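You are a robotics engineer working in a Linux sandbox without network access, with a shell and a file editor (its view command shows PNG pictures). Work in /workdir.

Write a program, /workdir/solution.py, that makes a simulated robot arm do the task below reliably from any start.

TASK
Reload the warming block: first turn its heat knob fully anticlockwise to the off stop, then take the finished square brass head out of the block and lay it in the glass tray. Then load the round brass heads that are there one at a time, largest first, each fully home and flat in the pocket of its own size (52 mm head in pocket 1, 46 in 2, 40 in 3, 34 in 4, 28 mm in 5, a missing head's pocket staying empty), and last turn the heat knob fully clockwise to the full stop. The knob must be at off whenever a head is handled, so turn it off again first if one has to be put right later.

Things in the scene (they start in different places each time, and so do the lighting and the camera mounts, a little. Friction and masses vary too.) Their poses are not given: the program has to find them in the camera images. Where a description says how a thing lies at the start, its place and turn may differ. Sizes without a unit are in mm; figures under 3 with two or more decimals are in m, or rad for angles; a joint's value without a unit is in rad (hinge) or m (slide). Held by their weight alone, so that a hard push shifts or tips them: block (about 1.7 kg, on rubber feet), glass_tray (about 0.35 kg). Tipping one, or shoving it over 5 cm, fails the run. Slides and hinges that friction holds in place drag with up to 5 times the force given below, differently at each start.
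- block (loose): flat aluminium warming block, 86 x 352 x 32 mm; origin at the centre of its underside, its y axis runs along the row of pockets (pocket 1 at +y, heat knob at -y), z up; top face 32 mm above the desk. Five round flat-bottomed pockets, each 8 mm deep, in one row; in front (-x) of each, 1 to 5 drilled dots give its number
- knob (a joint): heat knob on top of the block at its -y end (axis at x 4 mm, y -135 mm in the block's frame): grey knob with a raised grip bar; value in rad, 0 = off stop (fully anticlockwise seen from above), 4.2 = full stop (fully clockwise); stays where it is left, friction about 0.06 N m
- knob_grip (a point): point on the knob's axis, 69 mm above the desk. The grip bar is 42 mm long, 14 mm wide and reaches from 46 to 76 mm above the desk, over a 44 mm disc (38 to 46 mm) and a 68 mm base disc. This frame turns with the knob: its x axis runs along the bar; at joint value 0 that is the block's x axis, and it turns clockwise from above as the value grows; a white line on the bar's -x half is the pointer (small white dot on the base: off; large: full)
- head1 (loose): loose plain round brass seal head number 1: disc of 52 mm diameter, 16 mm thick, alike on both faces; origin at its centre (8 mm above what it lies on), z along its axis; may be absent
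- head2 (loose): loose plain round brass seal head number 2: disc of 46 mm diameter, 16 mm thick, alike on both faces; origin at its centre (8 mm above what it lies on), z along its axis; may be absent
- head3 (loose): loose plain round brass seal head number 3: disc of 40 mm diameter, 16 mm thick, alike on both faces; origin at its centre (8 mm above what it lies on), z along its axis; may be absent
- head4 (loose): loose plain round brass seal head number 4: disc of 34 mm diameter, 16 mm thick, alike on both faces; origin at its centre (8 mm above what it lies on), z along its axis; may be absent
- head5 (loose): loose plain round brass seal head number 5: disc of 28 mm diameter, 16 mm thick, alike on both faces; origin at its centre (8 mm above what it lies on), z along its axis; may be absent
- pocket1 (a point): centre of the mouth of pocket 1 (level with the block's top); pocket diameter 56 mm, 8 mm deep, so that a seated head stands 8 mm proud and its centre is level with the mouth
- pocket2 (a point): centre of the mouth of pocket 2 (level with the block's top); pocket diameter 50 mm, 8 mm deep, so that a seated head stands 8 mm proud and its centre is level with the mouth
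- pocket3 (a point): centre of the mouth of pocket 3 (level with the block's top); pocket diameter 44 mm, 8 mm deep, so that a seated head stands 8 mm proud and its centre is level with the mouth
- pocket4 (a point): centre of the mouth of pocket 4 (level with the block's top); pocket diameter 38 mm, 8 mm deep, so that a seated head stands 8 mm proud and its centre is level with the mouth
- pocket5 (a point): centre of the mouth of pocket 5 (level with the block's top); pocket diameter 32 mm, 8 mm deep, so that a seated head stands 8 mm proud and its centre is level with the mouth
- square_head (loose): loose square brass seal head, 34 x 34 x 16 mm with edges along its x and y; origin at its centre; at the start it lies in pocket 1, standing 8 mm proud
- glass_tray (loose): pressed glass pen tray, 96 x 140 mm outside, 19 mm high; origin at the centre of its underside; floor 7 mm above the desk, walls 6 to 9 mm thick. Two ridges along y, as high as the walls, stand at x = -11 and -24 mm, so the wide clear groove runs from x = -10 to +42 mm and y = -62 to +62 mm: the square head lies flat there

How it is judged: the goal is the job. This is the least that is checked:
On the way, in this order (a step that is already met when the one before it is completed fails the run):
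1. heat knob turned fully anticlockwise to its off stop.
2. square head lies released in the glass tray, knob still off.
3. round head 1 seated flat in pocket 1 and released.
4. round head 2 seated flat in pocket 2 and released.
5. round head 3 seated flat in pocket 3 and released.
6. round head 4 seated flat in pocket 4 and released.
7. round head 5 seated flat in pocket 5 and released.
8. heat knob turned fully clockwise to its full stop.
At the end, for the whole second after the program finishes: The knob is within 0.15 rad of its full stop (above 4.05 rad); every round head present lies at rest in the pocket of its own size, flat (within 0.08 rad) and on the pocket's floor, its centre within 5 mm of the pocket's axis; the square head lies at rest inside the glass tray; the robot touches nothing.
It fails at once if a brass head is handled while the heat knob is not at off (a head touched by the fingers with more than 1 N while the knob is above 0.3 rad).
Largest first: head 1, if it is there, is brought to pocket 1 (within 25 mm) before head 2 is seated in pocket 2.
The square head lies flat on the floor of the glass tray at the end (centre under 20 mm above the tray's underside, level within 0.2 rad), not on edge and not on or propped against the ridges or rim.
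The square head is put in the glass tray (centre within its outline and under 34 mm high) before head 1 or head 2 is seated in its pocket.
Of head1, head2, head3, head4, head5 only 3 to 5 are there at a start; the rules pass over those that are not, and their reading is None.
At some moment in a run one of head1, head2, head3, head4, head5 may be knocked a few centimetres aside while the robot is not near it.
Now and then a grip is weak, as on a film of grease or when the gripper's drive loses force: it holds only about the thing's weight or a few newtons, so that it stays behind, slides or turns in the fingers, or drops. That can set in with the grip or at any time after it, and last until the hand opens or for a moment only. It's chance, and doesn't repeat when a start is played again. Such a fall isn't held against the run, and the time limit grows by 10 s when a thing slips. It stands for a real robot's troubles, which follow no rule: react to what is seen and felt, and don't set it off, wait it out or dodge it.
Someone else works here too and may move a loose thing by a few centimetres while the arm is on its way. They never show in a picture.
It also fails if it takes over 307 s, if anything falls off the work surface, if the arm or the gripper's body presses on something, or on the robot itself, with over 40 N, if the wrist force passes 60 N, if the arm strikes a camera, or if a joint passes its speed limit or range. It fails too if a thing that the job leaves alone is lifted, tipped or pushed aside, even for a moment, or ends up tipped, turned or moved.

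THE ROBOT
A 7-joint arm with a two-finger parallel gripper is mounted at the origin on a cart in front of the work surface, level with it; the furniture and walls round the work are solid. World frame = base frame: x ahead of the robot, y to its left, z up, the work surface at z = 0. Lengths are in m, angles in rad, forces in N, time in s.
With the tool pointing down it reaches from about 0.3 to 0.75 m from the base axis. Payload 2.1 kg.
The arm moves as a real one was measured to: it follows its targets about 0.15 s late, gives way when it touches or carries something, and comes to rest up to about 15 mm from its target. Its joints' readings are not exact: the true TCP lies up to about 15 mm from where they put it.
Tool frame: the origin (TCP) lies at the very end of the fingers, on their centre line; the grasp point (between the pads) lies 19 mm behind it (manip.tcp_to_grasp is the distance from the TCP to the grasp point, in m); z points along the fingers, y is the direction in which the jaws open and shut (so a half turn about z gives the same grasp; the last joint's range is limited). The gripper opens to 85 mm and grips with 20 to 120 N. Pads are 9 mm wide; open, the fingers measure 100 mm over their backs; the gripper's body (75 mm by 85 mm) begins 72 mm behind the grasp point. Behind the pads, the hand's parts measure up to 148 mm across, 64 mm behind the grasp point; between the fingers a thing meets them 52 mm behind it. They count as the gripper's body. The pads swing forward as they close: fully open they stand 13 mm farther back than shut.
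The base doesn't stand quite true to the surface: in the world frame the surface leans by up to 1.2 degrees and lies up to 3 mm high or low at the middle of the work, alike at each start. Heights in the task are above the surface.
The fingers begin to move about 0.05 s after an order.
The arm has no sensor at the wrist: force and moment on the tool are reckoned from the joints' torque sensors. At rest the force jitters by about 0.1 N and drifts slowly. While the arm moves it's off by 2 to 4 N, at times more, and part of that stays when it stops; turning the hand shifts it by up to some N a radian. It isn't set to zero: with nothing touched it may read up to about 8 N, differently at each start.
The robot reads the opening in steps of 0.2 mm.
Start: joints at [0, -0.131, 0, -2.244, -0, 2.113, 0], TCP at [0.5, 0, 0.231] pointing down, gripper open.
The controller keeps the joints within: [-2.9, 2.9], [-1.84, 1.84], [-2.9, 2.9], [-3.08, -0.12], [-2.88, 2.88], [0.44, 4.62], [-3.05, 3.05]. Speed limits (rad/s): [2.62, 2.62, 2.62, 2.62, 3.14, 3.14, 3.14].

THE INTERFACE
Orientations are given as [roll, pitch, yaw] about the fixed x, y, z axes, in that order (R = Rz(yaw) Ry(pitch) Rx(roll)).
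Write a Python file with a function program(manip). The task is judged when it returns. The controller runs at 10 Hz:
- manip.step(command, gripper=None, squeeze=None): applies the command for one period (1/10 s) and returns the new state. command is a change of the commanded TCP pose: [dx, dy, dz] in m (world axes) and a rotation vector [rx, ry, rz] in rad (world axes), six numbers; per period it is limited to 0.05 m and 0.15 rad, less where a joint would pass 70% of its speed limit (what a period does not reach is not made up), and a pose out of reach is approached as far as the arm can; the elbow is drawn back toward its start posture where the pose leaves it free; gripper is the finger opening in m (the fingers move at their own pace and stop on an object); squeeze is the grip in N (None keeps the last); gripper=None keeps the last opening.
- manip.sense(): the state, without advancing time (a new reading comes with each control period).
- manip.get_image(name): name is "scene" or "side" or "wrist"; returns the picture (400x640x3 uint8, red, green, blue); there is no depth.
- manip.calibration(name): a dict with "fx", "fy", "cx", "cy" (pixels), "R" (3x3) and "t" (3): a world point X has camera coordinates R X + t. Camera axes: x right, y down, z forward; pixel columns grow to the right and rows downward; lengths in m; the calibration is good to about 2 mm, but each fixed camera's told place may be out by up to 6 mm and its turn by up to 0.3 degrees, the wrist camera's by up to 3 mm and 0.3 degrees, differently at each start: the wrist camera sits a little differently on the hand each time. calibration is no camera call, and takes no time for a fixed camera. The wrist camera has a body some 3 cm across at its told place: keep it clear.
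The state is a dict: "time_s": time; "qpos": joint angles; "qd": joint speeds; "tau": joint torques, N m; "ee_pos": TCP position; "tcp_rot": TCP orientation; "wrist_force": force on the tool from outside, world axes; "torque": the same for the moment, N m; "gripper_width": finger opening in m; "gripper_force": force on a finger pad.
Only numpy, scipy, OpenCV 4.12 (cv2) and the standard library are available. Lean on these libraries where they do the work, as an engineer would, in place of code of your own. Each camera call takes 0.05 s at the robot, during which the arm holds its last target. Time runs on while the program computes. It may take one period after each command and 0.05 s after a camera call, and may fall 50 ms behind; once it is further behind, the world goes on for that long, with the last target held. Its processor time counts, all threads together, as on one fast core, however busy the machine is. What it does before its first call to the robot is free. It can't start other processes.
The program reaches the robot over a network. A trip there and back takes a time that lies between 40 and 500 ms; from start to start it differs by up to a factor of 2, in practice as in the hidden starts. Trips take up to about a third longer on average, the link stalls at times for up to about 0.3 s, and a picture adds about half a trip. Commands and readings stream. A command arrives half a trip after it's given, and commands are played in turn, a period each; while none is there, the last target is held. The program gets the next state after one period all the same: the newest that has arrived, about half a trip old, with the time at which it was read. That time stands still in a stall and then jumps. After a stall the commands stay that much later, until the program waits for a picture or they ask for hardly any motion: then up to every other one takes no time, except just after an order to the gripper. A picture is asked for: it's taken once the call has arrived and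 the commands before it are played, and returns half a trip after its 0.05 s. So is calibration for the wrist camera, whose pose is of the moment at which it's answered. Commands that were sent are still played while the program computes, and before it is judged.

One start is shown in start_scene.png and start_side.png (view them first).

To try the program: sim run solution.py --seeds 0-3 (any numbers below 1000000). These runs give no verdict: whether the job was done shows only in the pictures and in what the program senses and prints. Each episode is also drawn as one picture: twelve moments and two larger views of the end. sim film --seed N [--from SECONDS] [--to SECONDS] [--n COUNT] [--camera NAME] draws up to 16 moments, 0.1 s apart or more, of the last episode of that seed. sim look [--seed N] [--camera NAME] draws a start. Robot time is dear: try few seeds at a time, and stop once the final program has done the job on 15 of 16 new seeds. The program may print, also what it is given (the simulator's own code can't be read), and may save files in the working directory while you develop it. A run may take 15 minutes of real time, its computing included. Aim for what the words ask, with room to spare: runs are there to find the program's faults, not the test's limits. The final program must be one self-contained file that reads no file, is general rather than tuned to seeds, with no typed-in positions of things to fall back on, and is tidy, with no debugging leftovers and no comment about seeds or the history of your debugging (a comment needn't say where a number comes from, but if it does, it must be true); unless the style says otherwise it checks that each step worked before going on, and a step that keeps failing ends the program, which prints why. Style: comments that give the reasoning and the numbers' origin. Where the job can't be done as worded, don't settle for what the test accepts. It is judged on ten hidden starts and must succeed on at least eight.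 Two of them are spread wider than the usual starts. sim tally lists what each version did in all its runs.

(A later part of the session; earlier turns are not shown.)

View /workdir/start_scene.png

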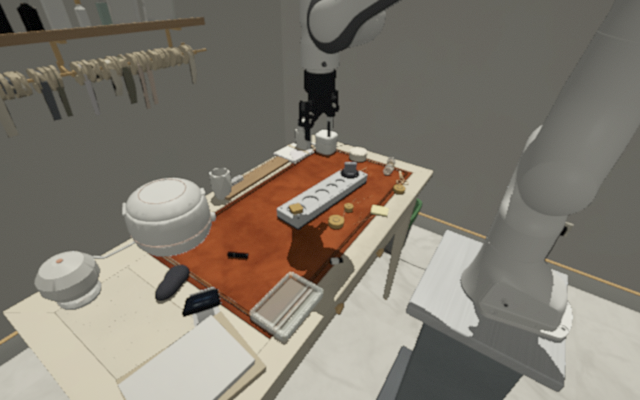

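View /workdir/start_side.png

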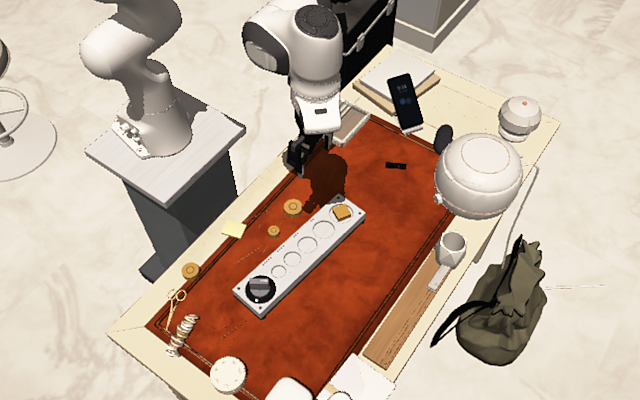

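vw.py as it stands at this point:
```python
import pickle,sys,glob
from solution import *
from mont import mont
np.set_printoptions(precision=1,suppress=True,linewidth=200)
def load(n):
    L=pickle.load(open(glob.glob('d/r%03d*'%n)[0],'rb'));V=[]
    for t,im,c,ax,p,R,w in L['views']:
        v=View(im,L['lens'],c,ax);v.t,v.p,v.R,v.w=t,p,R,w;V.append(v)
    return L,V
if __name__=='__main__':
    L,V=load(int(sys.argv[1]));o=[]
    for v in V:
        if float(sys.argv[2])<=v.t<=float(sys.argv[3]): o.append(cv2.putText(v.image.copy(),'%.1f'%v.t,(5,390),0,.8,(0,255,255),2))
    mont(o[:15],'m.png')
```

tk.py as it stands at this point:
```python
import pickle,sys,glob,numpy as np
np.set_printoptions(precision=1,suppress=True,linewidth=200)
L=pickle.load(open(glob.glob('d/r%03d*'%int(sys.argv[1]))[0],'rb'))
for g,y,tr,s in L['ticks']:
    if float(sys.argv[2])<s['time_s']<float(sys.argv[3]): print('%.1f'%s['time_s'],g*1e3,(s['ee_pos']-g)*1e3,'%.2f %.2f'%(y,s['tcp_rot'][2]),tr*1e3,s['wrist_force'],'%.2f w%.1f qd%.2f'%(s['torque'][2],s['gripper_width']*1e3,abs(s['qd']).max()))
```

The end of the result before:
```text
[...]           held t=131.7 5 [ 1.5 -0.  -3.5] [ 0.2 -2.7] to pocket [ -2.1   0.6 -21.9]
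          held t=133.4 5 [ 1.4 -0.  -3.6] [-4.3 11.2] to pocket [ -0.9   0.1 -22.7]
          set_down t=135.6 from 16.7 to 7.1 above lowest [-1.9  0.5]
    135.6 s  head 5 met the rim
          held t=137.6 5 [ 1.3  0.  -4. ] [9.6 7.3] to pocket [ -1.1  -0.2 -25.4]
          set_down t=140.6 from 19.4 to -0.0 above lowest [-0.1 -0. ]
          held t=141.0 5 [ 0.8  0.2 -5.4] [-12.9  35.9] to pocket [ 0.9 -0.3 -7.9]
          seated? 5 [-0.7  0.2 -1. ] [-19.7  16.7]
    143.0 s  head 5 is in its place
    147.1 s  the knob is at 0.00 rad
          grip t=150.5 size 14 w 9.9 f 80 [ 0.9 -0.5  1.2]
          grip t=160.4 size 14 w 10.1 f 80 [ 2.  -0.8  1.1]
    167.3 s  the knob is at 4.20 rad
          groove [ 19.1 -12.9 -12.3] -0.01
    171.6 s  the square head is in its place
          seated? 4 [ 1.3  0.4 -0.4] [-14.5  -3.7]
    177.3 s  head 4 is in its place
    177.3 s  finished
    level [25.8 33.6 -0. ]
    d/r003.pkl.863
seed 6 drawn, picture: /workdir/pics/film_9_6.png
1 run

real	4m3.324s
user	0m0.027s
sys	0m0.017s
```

View /workdir/pics/film_9_6.png

```bash
cd /workdir; python3 vw.py 3 106 143; python3 tk.py 3 112 116 | cut -c1-130;python3 tk.py 3 133 136 | cut -c1-130; python3 tk.py 3 74 77 | cut -c1-130
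```

View /workdir/m.png

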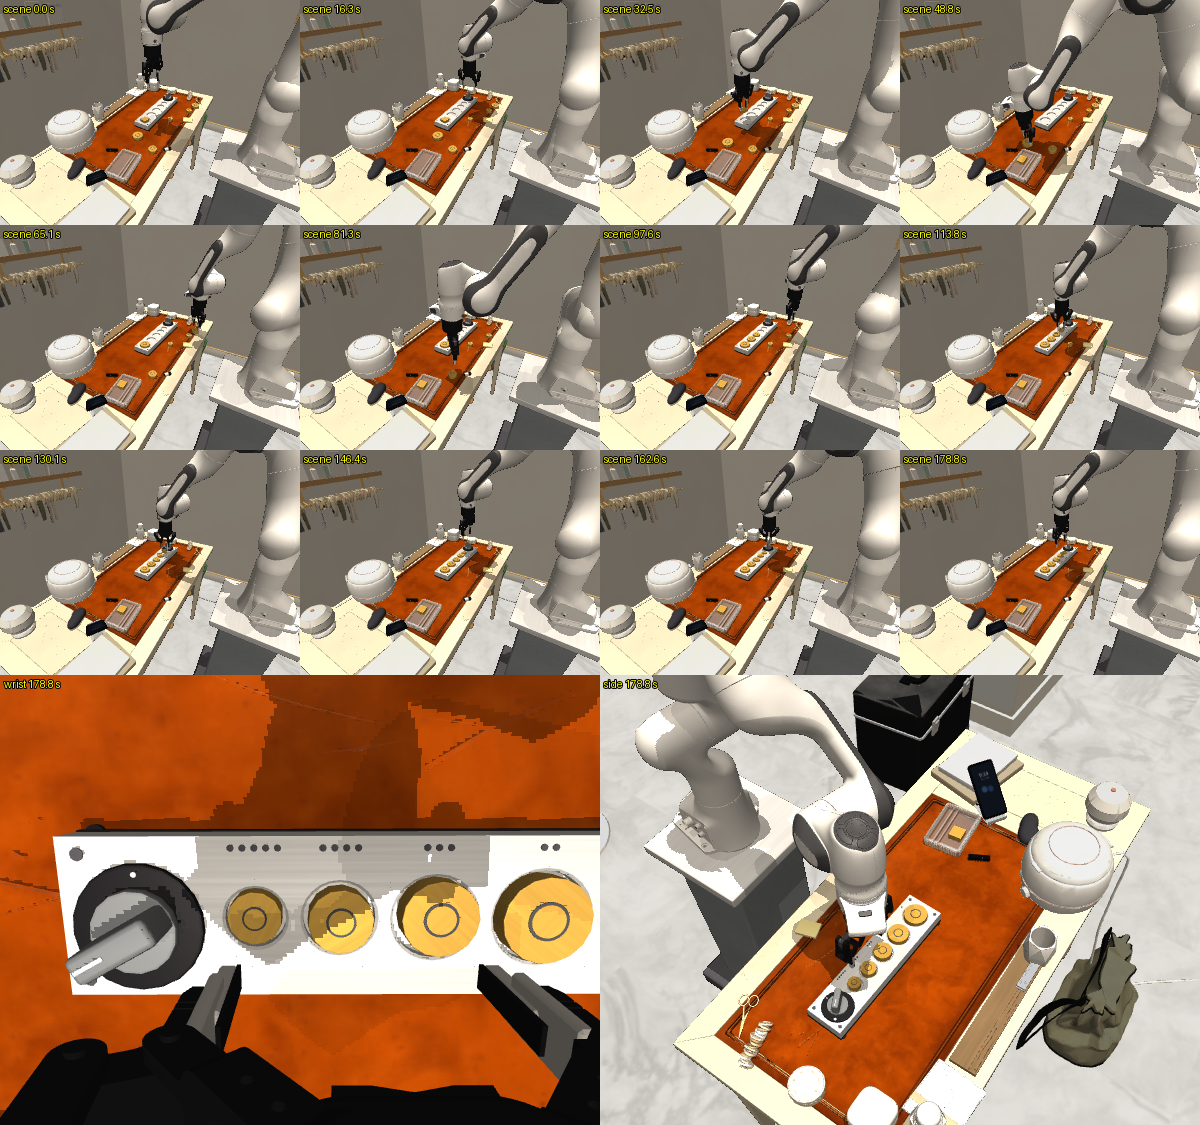

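```text
112.1 [ 531.8 -142.6   58.6] [ 0.6 -0.4  0.7] -0.73 -0.72 [-8.1  2.1  7.7] [ 1.3  1.6 -1.2] -0.22 w30.7 qd0.00
112.2 [ 531.8 -142.6   57.5] [ 0.5 -0.4  1.8] -0.73 -0.72 [-8.1  2.2  7.7] [ 1.4  1.4 -1.1] -0.22 w30.7 qd0.00
112.3 [ 531.8 -142.6   56.4] [ 0.1 -0.3  2.6] -0.73 -0.72 [-8.2  2.2  7.7] [ 2.3  1.4 -0.4] -0.17 w30.7 qd0.01
112.4 [ 531.8 -142.6   55.3] [-1. -0.  3.] -0.73 -0.72 [-8.2  2.2  7.7] [ 2.   1.9 -1.5] -0.27 w30.7 qd0.02
112.5 [ 531.8 -142.6   54.5] [-1.9  0.2  3.1] -0.73 -0.72 [-8.1  2.2  7.7] [ 1.9  1.1 -0.5] -0.15 w30.7 qd0.01
112.6 [ 531.8 -142.6   54.3] [-2.6  0.4  2.8] -0.73 -0.72 [-7.8  2.2  7.7] [1.  0.8 0. ] -0.12 w30.7 qd0.01
112.7 [ 531.8 -142.6   54.1] [-3.   0.5  2.7] -0.73 -0.72 [-7.5  2.2  7.6] [ 1.5  0.7 -0.2] -0.08 w30.7 qd0.00
112.8 [ 531.8 -142.6   53.9] [-3.   0.5  2.9] -0.73 -0.72 [-7.1  2.1  7.4] [ 1.4  0.8 -0.4] -0.10 w30.7 qd0.00
112.9 [ 531.8 -142.6   53.7] [-3.   0.6  3.1] -0.73 -0.72 [-6.7  2.   7.1] [ 1.6  1.  -0.5] -0.14 w30.7 qd0.00
113.0 [ 531.8 -142.6   53.5] [-3.   0.6  3.3] -0.73 -0.72 [-6.3  1.9  6.8] [ 1.4  1.1 -0.6] -0.14 w30.7 qd0.00
113.1 [ 531.8 -142.6   53.3] [-3.   0.6  3.5] -0.73 -0.72 [-5.9  1.9  6.5] [ 1.7  0.9 -0.5] -0.13 w30.7 qd0.00
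113.2 [ 531.8 -142.6   53.1] [-3.   0.6  3.7] -0.73 -0.72 [-5.5  1.8  6.1] [ 1.7  1.  -0.7] -0.13 w30.7 qd0.00
113.3 [ 531.8 -142.6   52.9] [-3.2  0.6  3.6] -0.73 -0.72 [-5.1  1.7  5.7] [ 1.1  1.3 -0.5] -0.18 w30.7 qd0.01
113.4 [ 531.8 -142.6   52.7] [-3.3  0.7  3.3] -0.73 -0.72 [-4.7  1.6  5.3] [ 0.6  1.9 -1.2] -0.27 w30.7 qd0.01
113.5 [ 531.8 -142.6   52.5] [-3.3  0.7  2.8] -0.73 -0.72 [-4.3  1.6  4.9] [ 0.9  1.8 -0.6] -0.30 w30.7 qd0.02
113.6 [ 531.8 -142.6   52.3] [-3.2  0.7  2.2] -0.73 -0.72 [-3.8  1.5  4.7] [ 0.9  0.9 -0.3] -0.16 w30.7 qd0.02
113.7 [ 531.8 -142.6   52.1] [-3.   0.7  1.8] -0.73 -0.72 [-3.4  1.4  4.5] [ 0.8  1.  -0.9] -0.16 w30.7 qd0.02
113.8 [ 531.8 -142.6   51.9] [-2.9  0.6  1.5] -0.73 -0.72 [-3.   1.3  4.3] [ 0.9  1.7 -1.2] -0.25 w30.7 qd0.01
113.9 [ 531.8 -142.6   51.7] [-2.8  0.6  1.5] -0.73 -0.72 [-2.7  1.2  4.2] [ 0.6  1.8 -0.7] -0.31 w30.7 qd0.01
114.0 [ 531.8 -142.6   51.5] [-2.6  0.6  1.5] -0.73 -0.72 [-2.3  1.1  4.1] [ 0.7  1.4 -0.2] -0.25 w30.7 qd0.01
114.1 [ 531.8 -142.6   49.9] [-2.5  0.6  2.9] -0.73 -0.72 [-2.  1.  4.] [1.  1.4 0.1] -0.22 w30.7 qd0.01
114.2 [ 531.8 -142.6   48.3] [-2.5  0.6  4.3] -0.73 -0.72 [-1.6  1.   4. ] [0.7 1.5 0.1] -0.25 w30.7 qd0.01
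114.3 [ 531.8 -142.6   46.7] [-2.4  0.5  5.2] -0.73 -0.72 [-1.3  0.9  4. ] [0.8 1.7 0.2] -0.26 w30.7 qd0.03
114.4 [ 531.8 -142.6   45.1] [-2.   0.3  5.8] -0.73 -0.72 [-1.   0.8  4. ] [0.8 1.6 2.2] -0.21 w30.7 qd0.02
114.5 [ 531.8 -142.6   43.5] [-2.   0.3  7.4] -0.73 -0.72 [-0.7  0.8  4. ] [0.4 1.2 2.5] -0.19 w30.7 qd0.00
114.5 [ 531.8 -142.6   41.9] [-2.   0.3  9. ] -0.73 -0.72 [-0.5  0.8  4. ] [0.4 1.2 2.5] -0.19 w30.7 qd0.00
114.7 [ 531.8 -142.6   40.3] [-1.6  0.  10. ] -0.73 -0.72 [-0.5  0.8  4. ] [-0.5  1.3  5.3] -0.27 w30.7 qd0.01
114.8 [ 531.8 -142.6   38.7] [-1.3  0.1 11.3] -0.73 -0.72 [-0.3  0.8  4. ] [0.1 2.2 5.2] -0.40 w30.7 qd0.03
114.9 [ 531.8 -142.6   37.1] [-0.9  0.  12.4] -0.73 -0.72 [-0.1  0.7  4. ] [0.3 2.2 6.1] -0.37 w30.7 qd0.03
115.0 [ 531.8 -142.6   49.6] [-0.9  0.1 -1. ] -0.73 -0.72 [-0.1  0.7  4. ] [1.1 1.  1.2] -0.18 w30.7 qd0.07
115.1 [ 531.8 -142.6   49.6] [-0.6  0.5 -6.4] -0.73 -0.72 [0.  0.7 4. ] [-6.3  2.2 31.7] -0.11 w30.7 qd0.06
115.2 [ 531.8 -142.6   49.6] [-0.2  0.3 -5.9] -0.73 -0.72 [0.1 0.7 4. ] [-1.6  2.   2.1] -0.23 w30.7 qd0.01
115.3 [ 531.8 -142.6   49.6] [ 1.4 -0.1 -4.3] -0.73 -0.72 [0.1 0.6 4. ] [ 0.5  1.  -0.4] -0.17 w30.7 qd0.03
115.4 [ 531.8 -142.6   49.6] [ 3.  -0.6 -2.3] -0.73 -0.72 [-0.1  0.6  4.5] [2.2 1.8 0.1] -0.25 w30.7 qd0.02
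115.5 [ 531.8 -142.6   49.6] [ 3.3 -0.7 -1.6] -0.73 -0.72 [-0.4  0.7  4.8] [-0.3  1.7 -0.9] -0.25 w30.7 qd0.00
115.6 [ 531.8 -142.6   49.6] [ 3.3 -0.7 -1.6] -0.73 -0.72 [-0.9  0.8  5. ] [-0.7  1.8 -0.7] -0.27 w30.7 qd0.00
116.0 [ 531.8 -142.6   49.6] [ 3.3 -0.7 -1.6] -0.73 -0.72 [-0.9  0.8  5. ] [-0.9  2.  -0.6] -0.31 w30.7 qd0.00
133.0 [ 529.5 -185.7   63. ] [ 1.8 -0.4 -0.7] -1.13 -1.13 [-2.1  2.6  4.2] [ 1.2  0.7 -0.4] -0.16 w24.2 qd0.01
133.1 [ 529.5 -185.7   63. ] [ 1.5 -0.3 -0.6] -1.13 -1.13 [-2.4  2.7  4.3] [ 1.2  0.3 -0.2] -0.12 w24.2 qd0.01
133.2 [ 529.5 -185.7   63. ] [ 1.2 -0.2 -0.5] -1.13 -1.13 [-2.6  2.7  4.4] [ 1.2 -0.  -0.2] -0.03 w24.2 qd0.01
133.5 [ 529.5 -185.6   62. ] [ 0.7 -0.2  0.7] -1.13 -1.13 [-2.7  2.7  4.4] [ 1.3 -0.3 -0.1] 0.01 w24.2 qd0.00
133.6 [ 529.5 -185.6   60.9] [ 0.6 -0.1  1.8] -1.13 -1.13 [-2.8  2.7  4.4] [ 1.5 -0.3  0.1] 0.02 w24.2 qd0.00
133.7 [ 529.5 -185.6   59.8] [0.3 0.  2.7] -1.13 -1.13 [-2.9  2.7  4.4] [1.2 0.1 0.3] -0.06 w24.2 qd0.01
133.8 [ 529.5 -185.6   58.7] [-0.6  0.4  3.1] -1.13 -1.13 [-2.9  2.7  4.4] [ 1.5 -0.4  0.1] -0.03 w24.2 qd0.02
133.9 [ 529.5 -185.6   57.7] [-1.8  0.8  3.2] -1.13 -1.13 [-2.8  2.7  4.4] [ 1.6 -0.9  0.3] 0.07 w24.2 qd0.02
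134.0 [ 529.5 -185.6   57.5] [-2.6  1.1  2.8] -1.13 -1.13 [-2.6  2.6  4.4] [ 0.9  0.  -0.2] -0.07 w24.2 qd0.01
134.1 [ 529.5 -185.6   57.3] [-3.1  1.2  2.6] -1.13 -1.13 [-2.2  2.4  4.4] [ 1.   0.5 -1.3] -0.18 w24.2 qd0.01
134.2 [ 529.5 -185.6   57.1] [-3.1  1.2  2.5] -1.13 -1.13 [-1.8  2.3  4.2] [ 0.8  0.4 -1. ] -0.13 w24.2 qd0.01
134.3 [ 529.5 -185.6   56.9] [-3.   1.2  2.4] -1.13 -1.13 [-1.4  2.1  4. ] [ 1.1  1.  -1.1] -0.19 w24.2 qd0.01
134.4 [ 529.5 -185.6   56.7] [-2.9  1.2  2.2] -1.13 -1.13 [-1.   2.   3.7] [ 1.1  0.1 -0.9] -0.08 w24.2 qd0.02
134.5 [ 529.5 -185.6   56.5] [-2.8  1.1  1.8] -1.13 -1.13 [-0.7  1.8  3.5] [ 0.1 -1.  -0.3] 0.16 w24.2 qd0.02
134.6 [ 529.5 -185.6   56.3] [-2.7  1.1  1.6] -1.13 -1.13 [-0.3  1.7  3.4] [ 1.4 -1.4 -1. ] 0.18 w24.2 qd0.02
134.6 [ 529.5 -185.6   56.1] [-2.7  1.1  1.8] -1.13 -1.13 [0.  1.5 3.3] [ 1.4 -1.4 -1. ] 0.18 w24.2 qd0.02
134.8 [ 529.5 -185.6   55.9] [-2.4  1.   0.8] -1.13 -1.13 [0.  1.5 3.3] [0.6 0.1 0.2] -0.07 w24.2 qd0.01
134.9 [ 529.5 -185.6   54.3] [-2.4  0.9  2.4] -1.13 -1.13 [0.4 1.4 3.2] [ 1.  -0.2  0.3] -0.04 w24.2 qd0.00
135.0 [ 529.5 -185.6   52.7] [-2.3  0.9  3.9] -1.13 -1.13 [0.7 1.3 3.2] [1.  0.4 0.7] -0.09 w24.2 qd0.00
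135.1 [ 529.5 -185.6   51.1] [-2.3  0.9  5.4] -1.13 -1.13 [1.  1.2 3.2] [1.1 0.3 0.3] -0.07 w24.2 qd0.01
135.2 [ 529.5 -185.6   49.5] [-2.2  0.9  6.1] -1.13 -1.13 [1.3 1.  3.2] [ 1.4 -1.2  0.5] 0.14 w24.2 qd0.03
135.3 [ 529.5 -185.6   47.9] [-2.2  0.9  6.1] -1.13 -1.13 [1.6 0.9 3.2] [ 1.1 -1.4  1.5] 0.19 w24.2 qd0.04
135.4 [ 529.5 -185.6   46.3] [-2.   0.4  7. ] -1.13 -1.14 [1.9 0.8 3.2] [ 0.7 -0.2  4.5] 0.00 w24.2 qd0.01
135.5 [ 529.5 -185.6   44.7] [-2.   0.5  8.6] -1.13 -1.14 [2.1 0.7 3.2] [-0.3 -0.5  4.8] 0.05 w24.2 qd0.00
135.6 [ 529.5 -185.6   53.3] [-1.9  0.5 -0.2] -1.13 -1.14 [2.1 0.7 3.2] [ 0.2 -0.3  6.5] 0.00 w24.2 qd0.01
135.7 [ 529.5 -185.6   55.1] [-1.7  0.3 -2.2] -1.13 -1.14 [2.4 0.7 3.2] [ 0.1 -0.6  6.9] 0.04 w24.2 qd0.03
135.8 [ 529.5 -185.6   59.2] [-1.3  0.1 -6.4] -1.13 -1.14 [2.6 0.7 3.2] [-0.2 -0.7  5.5] 0.13 w24.2 qd0.01
135.9 [ 529.5 -185.6   63.3] [ 0.   0.3 -9.7] -1.13 -1.13 [2.8 0.6 3.2] [ 1.1 -0.9  0.2] 0.12 w24.2 qd0.04
74.0 [536.6 -36.4  58. ] [-1.3 -0.8 -2.5] 0.67 0.67 [-0.5 -1.1  4.1] [-3.9  4.3 -1.8] -0.71 w43.7 qd0.05
74.2 [536.6 -36.4  58. ] [-0.7 -0.4 -2.7] 0.67 0.67 [-0.3 -1.   4.4] [-5.1  4.6 -0.5] -0.92 w43.7 qd0.04
74.3 [536.6 -36.4  58. ] [-0.3 -0.1 -2.6] 0.67 0.67 [-0.2 -1.   4.8] [-4.9  4.5 -0.5] -0.88 w43.7 qd0.04
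74.6 [537.1 -37.1  56.9] [-0.3 -0.2 -1.3] 0.67 0.67 [-0.2 -0.9  5.1] [-5.2  4.7 -1.5] -0.95 w43.7 qd0.01
74.7 [537.1 -37.1  55.8] [-0.3 -0.2 -0.1] 0.67 0.67 [-0.2 -0.8  5.4] [-5.   4.8 -1.2] -0.93 w43.7 qd0.01
74.8 [537.1 -37.1  54.7] [-0.2 -0.6  1. ] 0.67 0.67 [-0.3 -0.7  5.4] [-4.4  3.  -1.2] -0.79 w43.7 qd0.03
74.9 [537.1 -37.1  53.6] [-0.3 -1.1  2.1] 0.67 0.67 [-0.3 -0.5  5.4] [-4.5  3.3 -1.3] -0.82 w43.7 qd0.04
75.0 [537.1 -37.1  53. ] [-0.3 -1.2  2.7] 0.67 0.67 [-0.3 -0.4  5.4] [-4.3  3.3 -2.2] -0.81 w43.7 qd0.04
75.0 [537.1 -37.1  52.5] [-0.3 -1.   3.1] 0.67 0.67 [-0.2 -0.2  5.4] [-4.3  2.5 -1.8] -0.77 w43.7 qd0.04
75.2 [537.1 -37.1  51.8] [-0.4 -0.8  3.5] 0.67 0.67 [-0.2 -0.1  5.3] [-4.3  2.9 -1.4] -0.78 w43.7 qd0.03
75.3 [537.1 -37.1  50.9] [-0.5 -0.8  3.8] 0.67 0.67 [-0.1  0.   5.1] [-4.3  3.1 -2. ] -0.80 w43.7 qd0.03
75.3 [537.1 -37.1  50. ] [-0.5 -0.8  3.9] 0.67 0.67 [-0.1  0.1  4.9] [-5.1  3.3 -1.5] -0.90 w43.7 qd0.03
75.5 [537.1 -37.1  49.2] [-0.5 -0.9  3.4] 0.67 0.67 [0.  0.2 4.9] [-4.7  4.  -1.9] -0.87 w43.7 qd0.03
75.5 [537.1 -37.1  48.5] [-0.5 -0.9  2.9] 0.67 0.67 [0.1 0.3 4.9] [-5.3  4.1 -0.3] -0.94 w43.7 qd0.03
75.7 [537.1 -37.1  46.9] [-0.4 -0.8  3.4] 0.67 0.67 [0.1 0.5 4.9] [-5.2  4.2 -1. ] -0.95 w43.7 qd0.03
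75.8 [537.1 -37.1  45.3] [-0.3 -0.8  4.5] 0.67 0.67 [0.2 0.6 4.9] [-5.4  4.5 -1.8] -0.99 w43.7 qd0.03
75.9 [537.1 -37.1  43.7] [-0.3 -0.8  5.3] 0.67 0.67 [0.2 0.7 4.9] [-4.5  3.9 -1.6] -0.83 w43.7 qd0.03
76.0 [537.1 -37.1  42.1] [-0.3 -0.7  5.6] 0.67 0.68 [0.3 0.8 4.9] [-4.2  4.2 -1.8] -0.75 w43.7 qd0.04
76.1 [537.1 -37.1  40.5] [-0.3 -0.7  5.2] 0.67 0.68 [0.3 0.9 4.9] [-3.4  4.8 -1.9] -0.64 w43.7 qd0.04
76.2 [537.1 -37.1  38.9] [-0.3 -0.7  5.1] 0.67 0.68 [0.3 1.  4.9] [-4.2  3.8 -0.8] -0.77 w43.7 qd0.04
76.2 [537.1 -37.1  37.3] [-0.3 -0.7  5. ] 0.67 0.68 [0.4 1.  4.9] [-4.6  4.3 -0.5] -0.79 w43.7 qd0.03
76.3 [537.1 -37.1  35.7] [-0.3 -0.8  6. ] 0.67 0.68 [0.4 1.1 4.9] [-5.9  3.4  1.4] -0.84 w43.9 qd0.02
76.5 [537.1 -37.1  34.1] [-0.3 -0.9  7.5] 0.67 0.68 [0.4 1.2 4.9] [-6.2  3.6  2.2] -0.89 w43.9 qd0.02
76.5 [537.1 -37.1  32.5] [-0.3 -0.8  9. ] 0.67 0.68 [0.5 1.4 4.9] [-5.8  3.1  2.6] -0.84 w43.9 qd0.02
76.7 [537.1 -37.1  30.9] [-0.2 -0.8  9.6] 0.67 0.68 [0.5 1.5 4.9] [-6.1  4.   3.9] -0.89 w43.9 qd0.03
76.8 [537.1 -37.1  40.5] [-0.1 -0.7 -1.6] 0.67 0.68 [0.5 1.5 4.9] [-5.2  4.7  3.4] -0.75 w44.0 qd0.05
76.9 [537.1 -37.1  40.5] [ 0.2 -0.5 -2.8] 0.67 0.68 [0.5 1.5 4.9] [-4.8  3.3  4.3] -0.72 w44.5 qd0.01
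77.0 [537.1 -37.1  40.5] [ 0.6 -0.3 -2.2] 0.67 0.67 [0.5 1.6 4.9] [-3.8  2.5 -1.3] -0.71 w44.5 qd0.05
```

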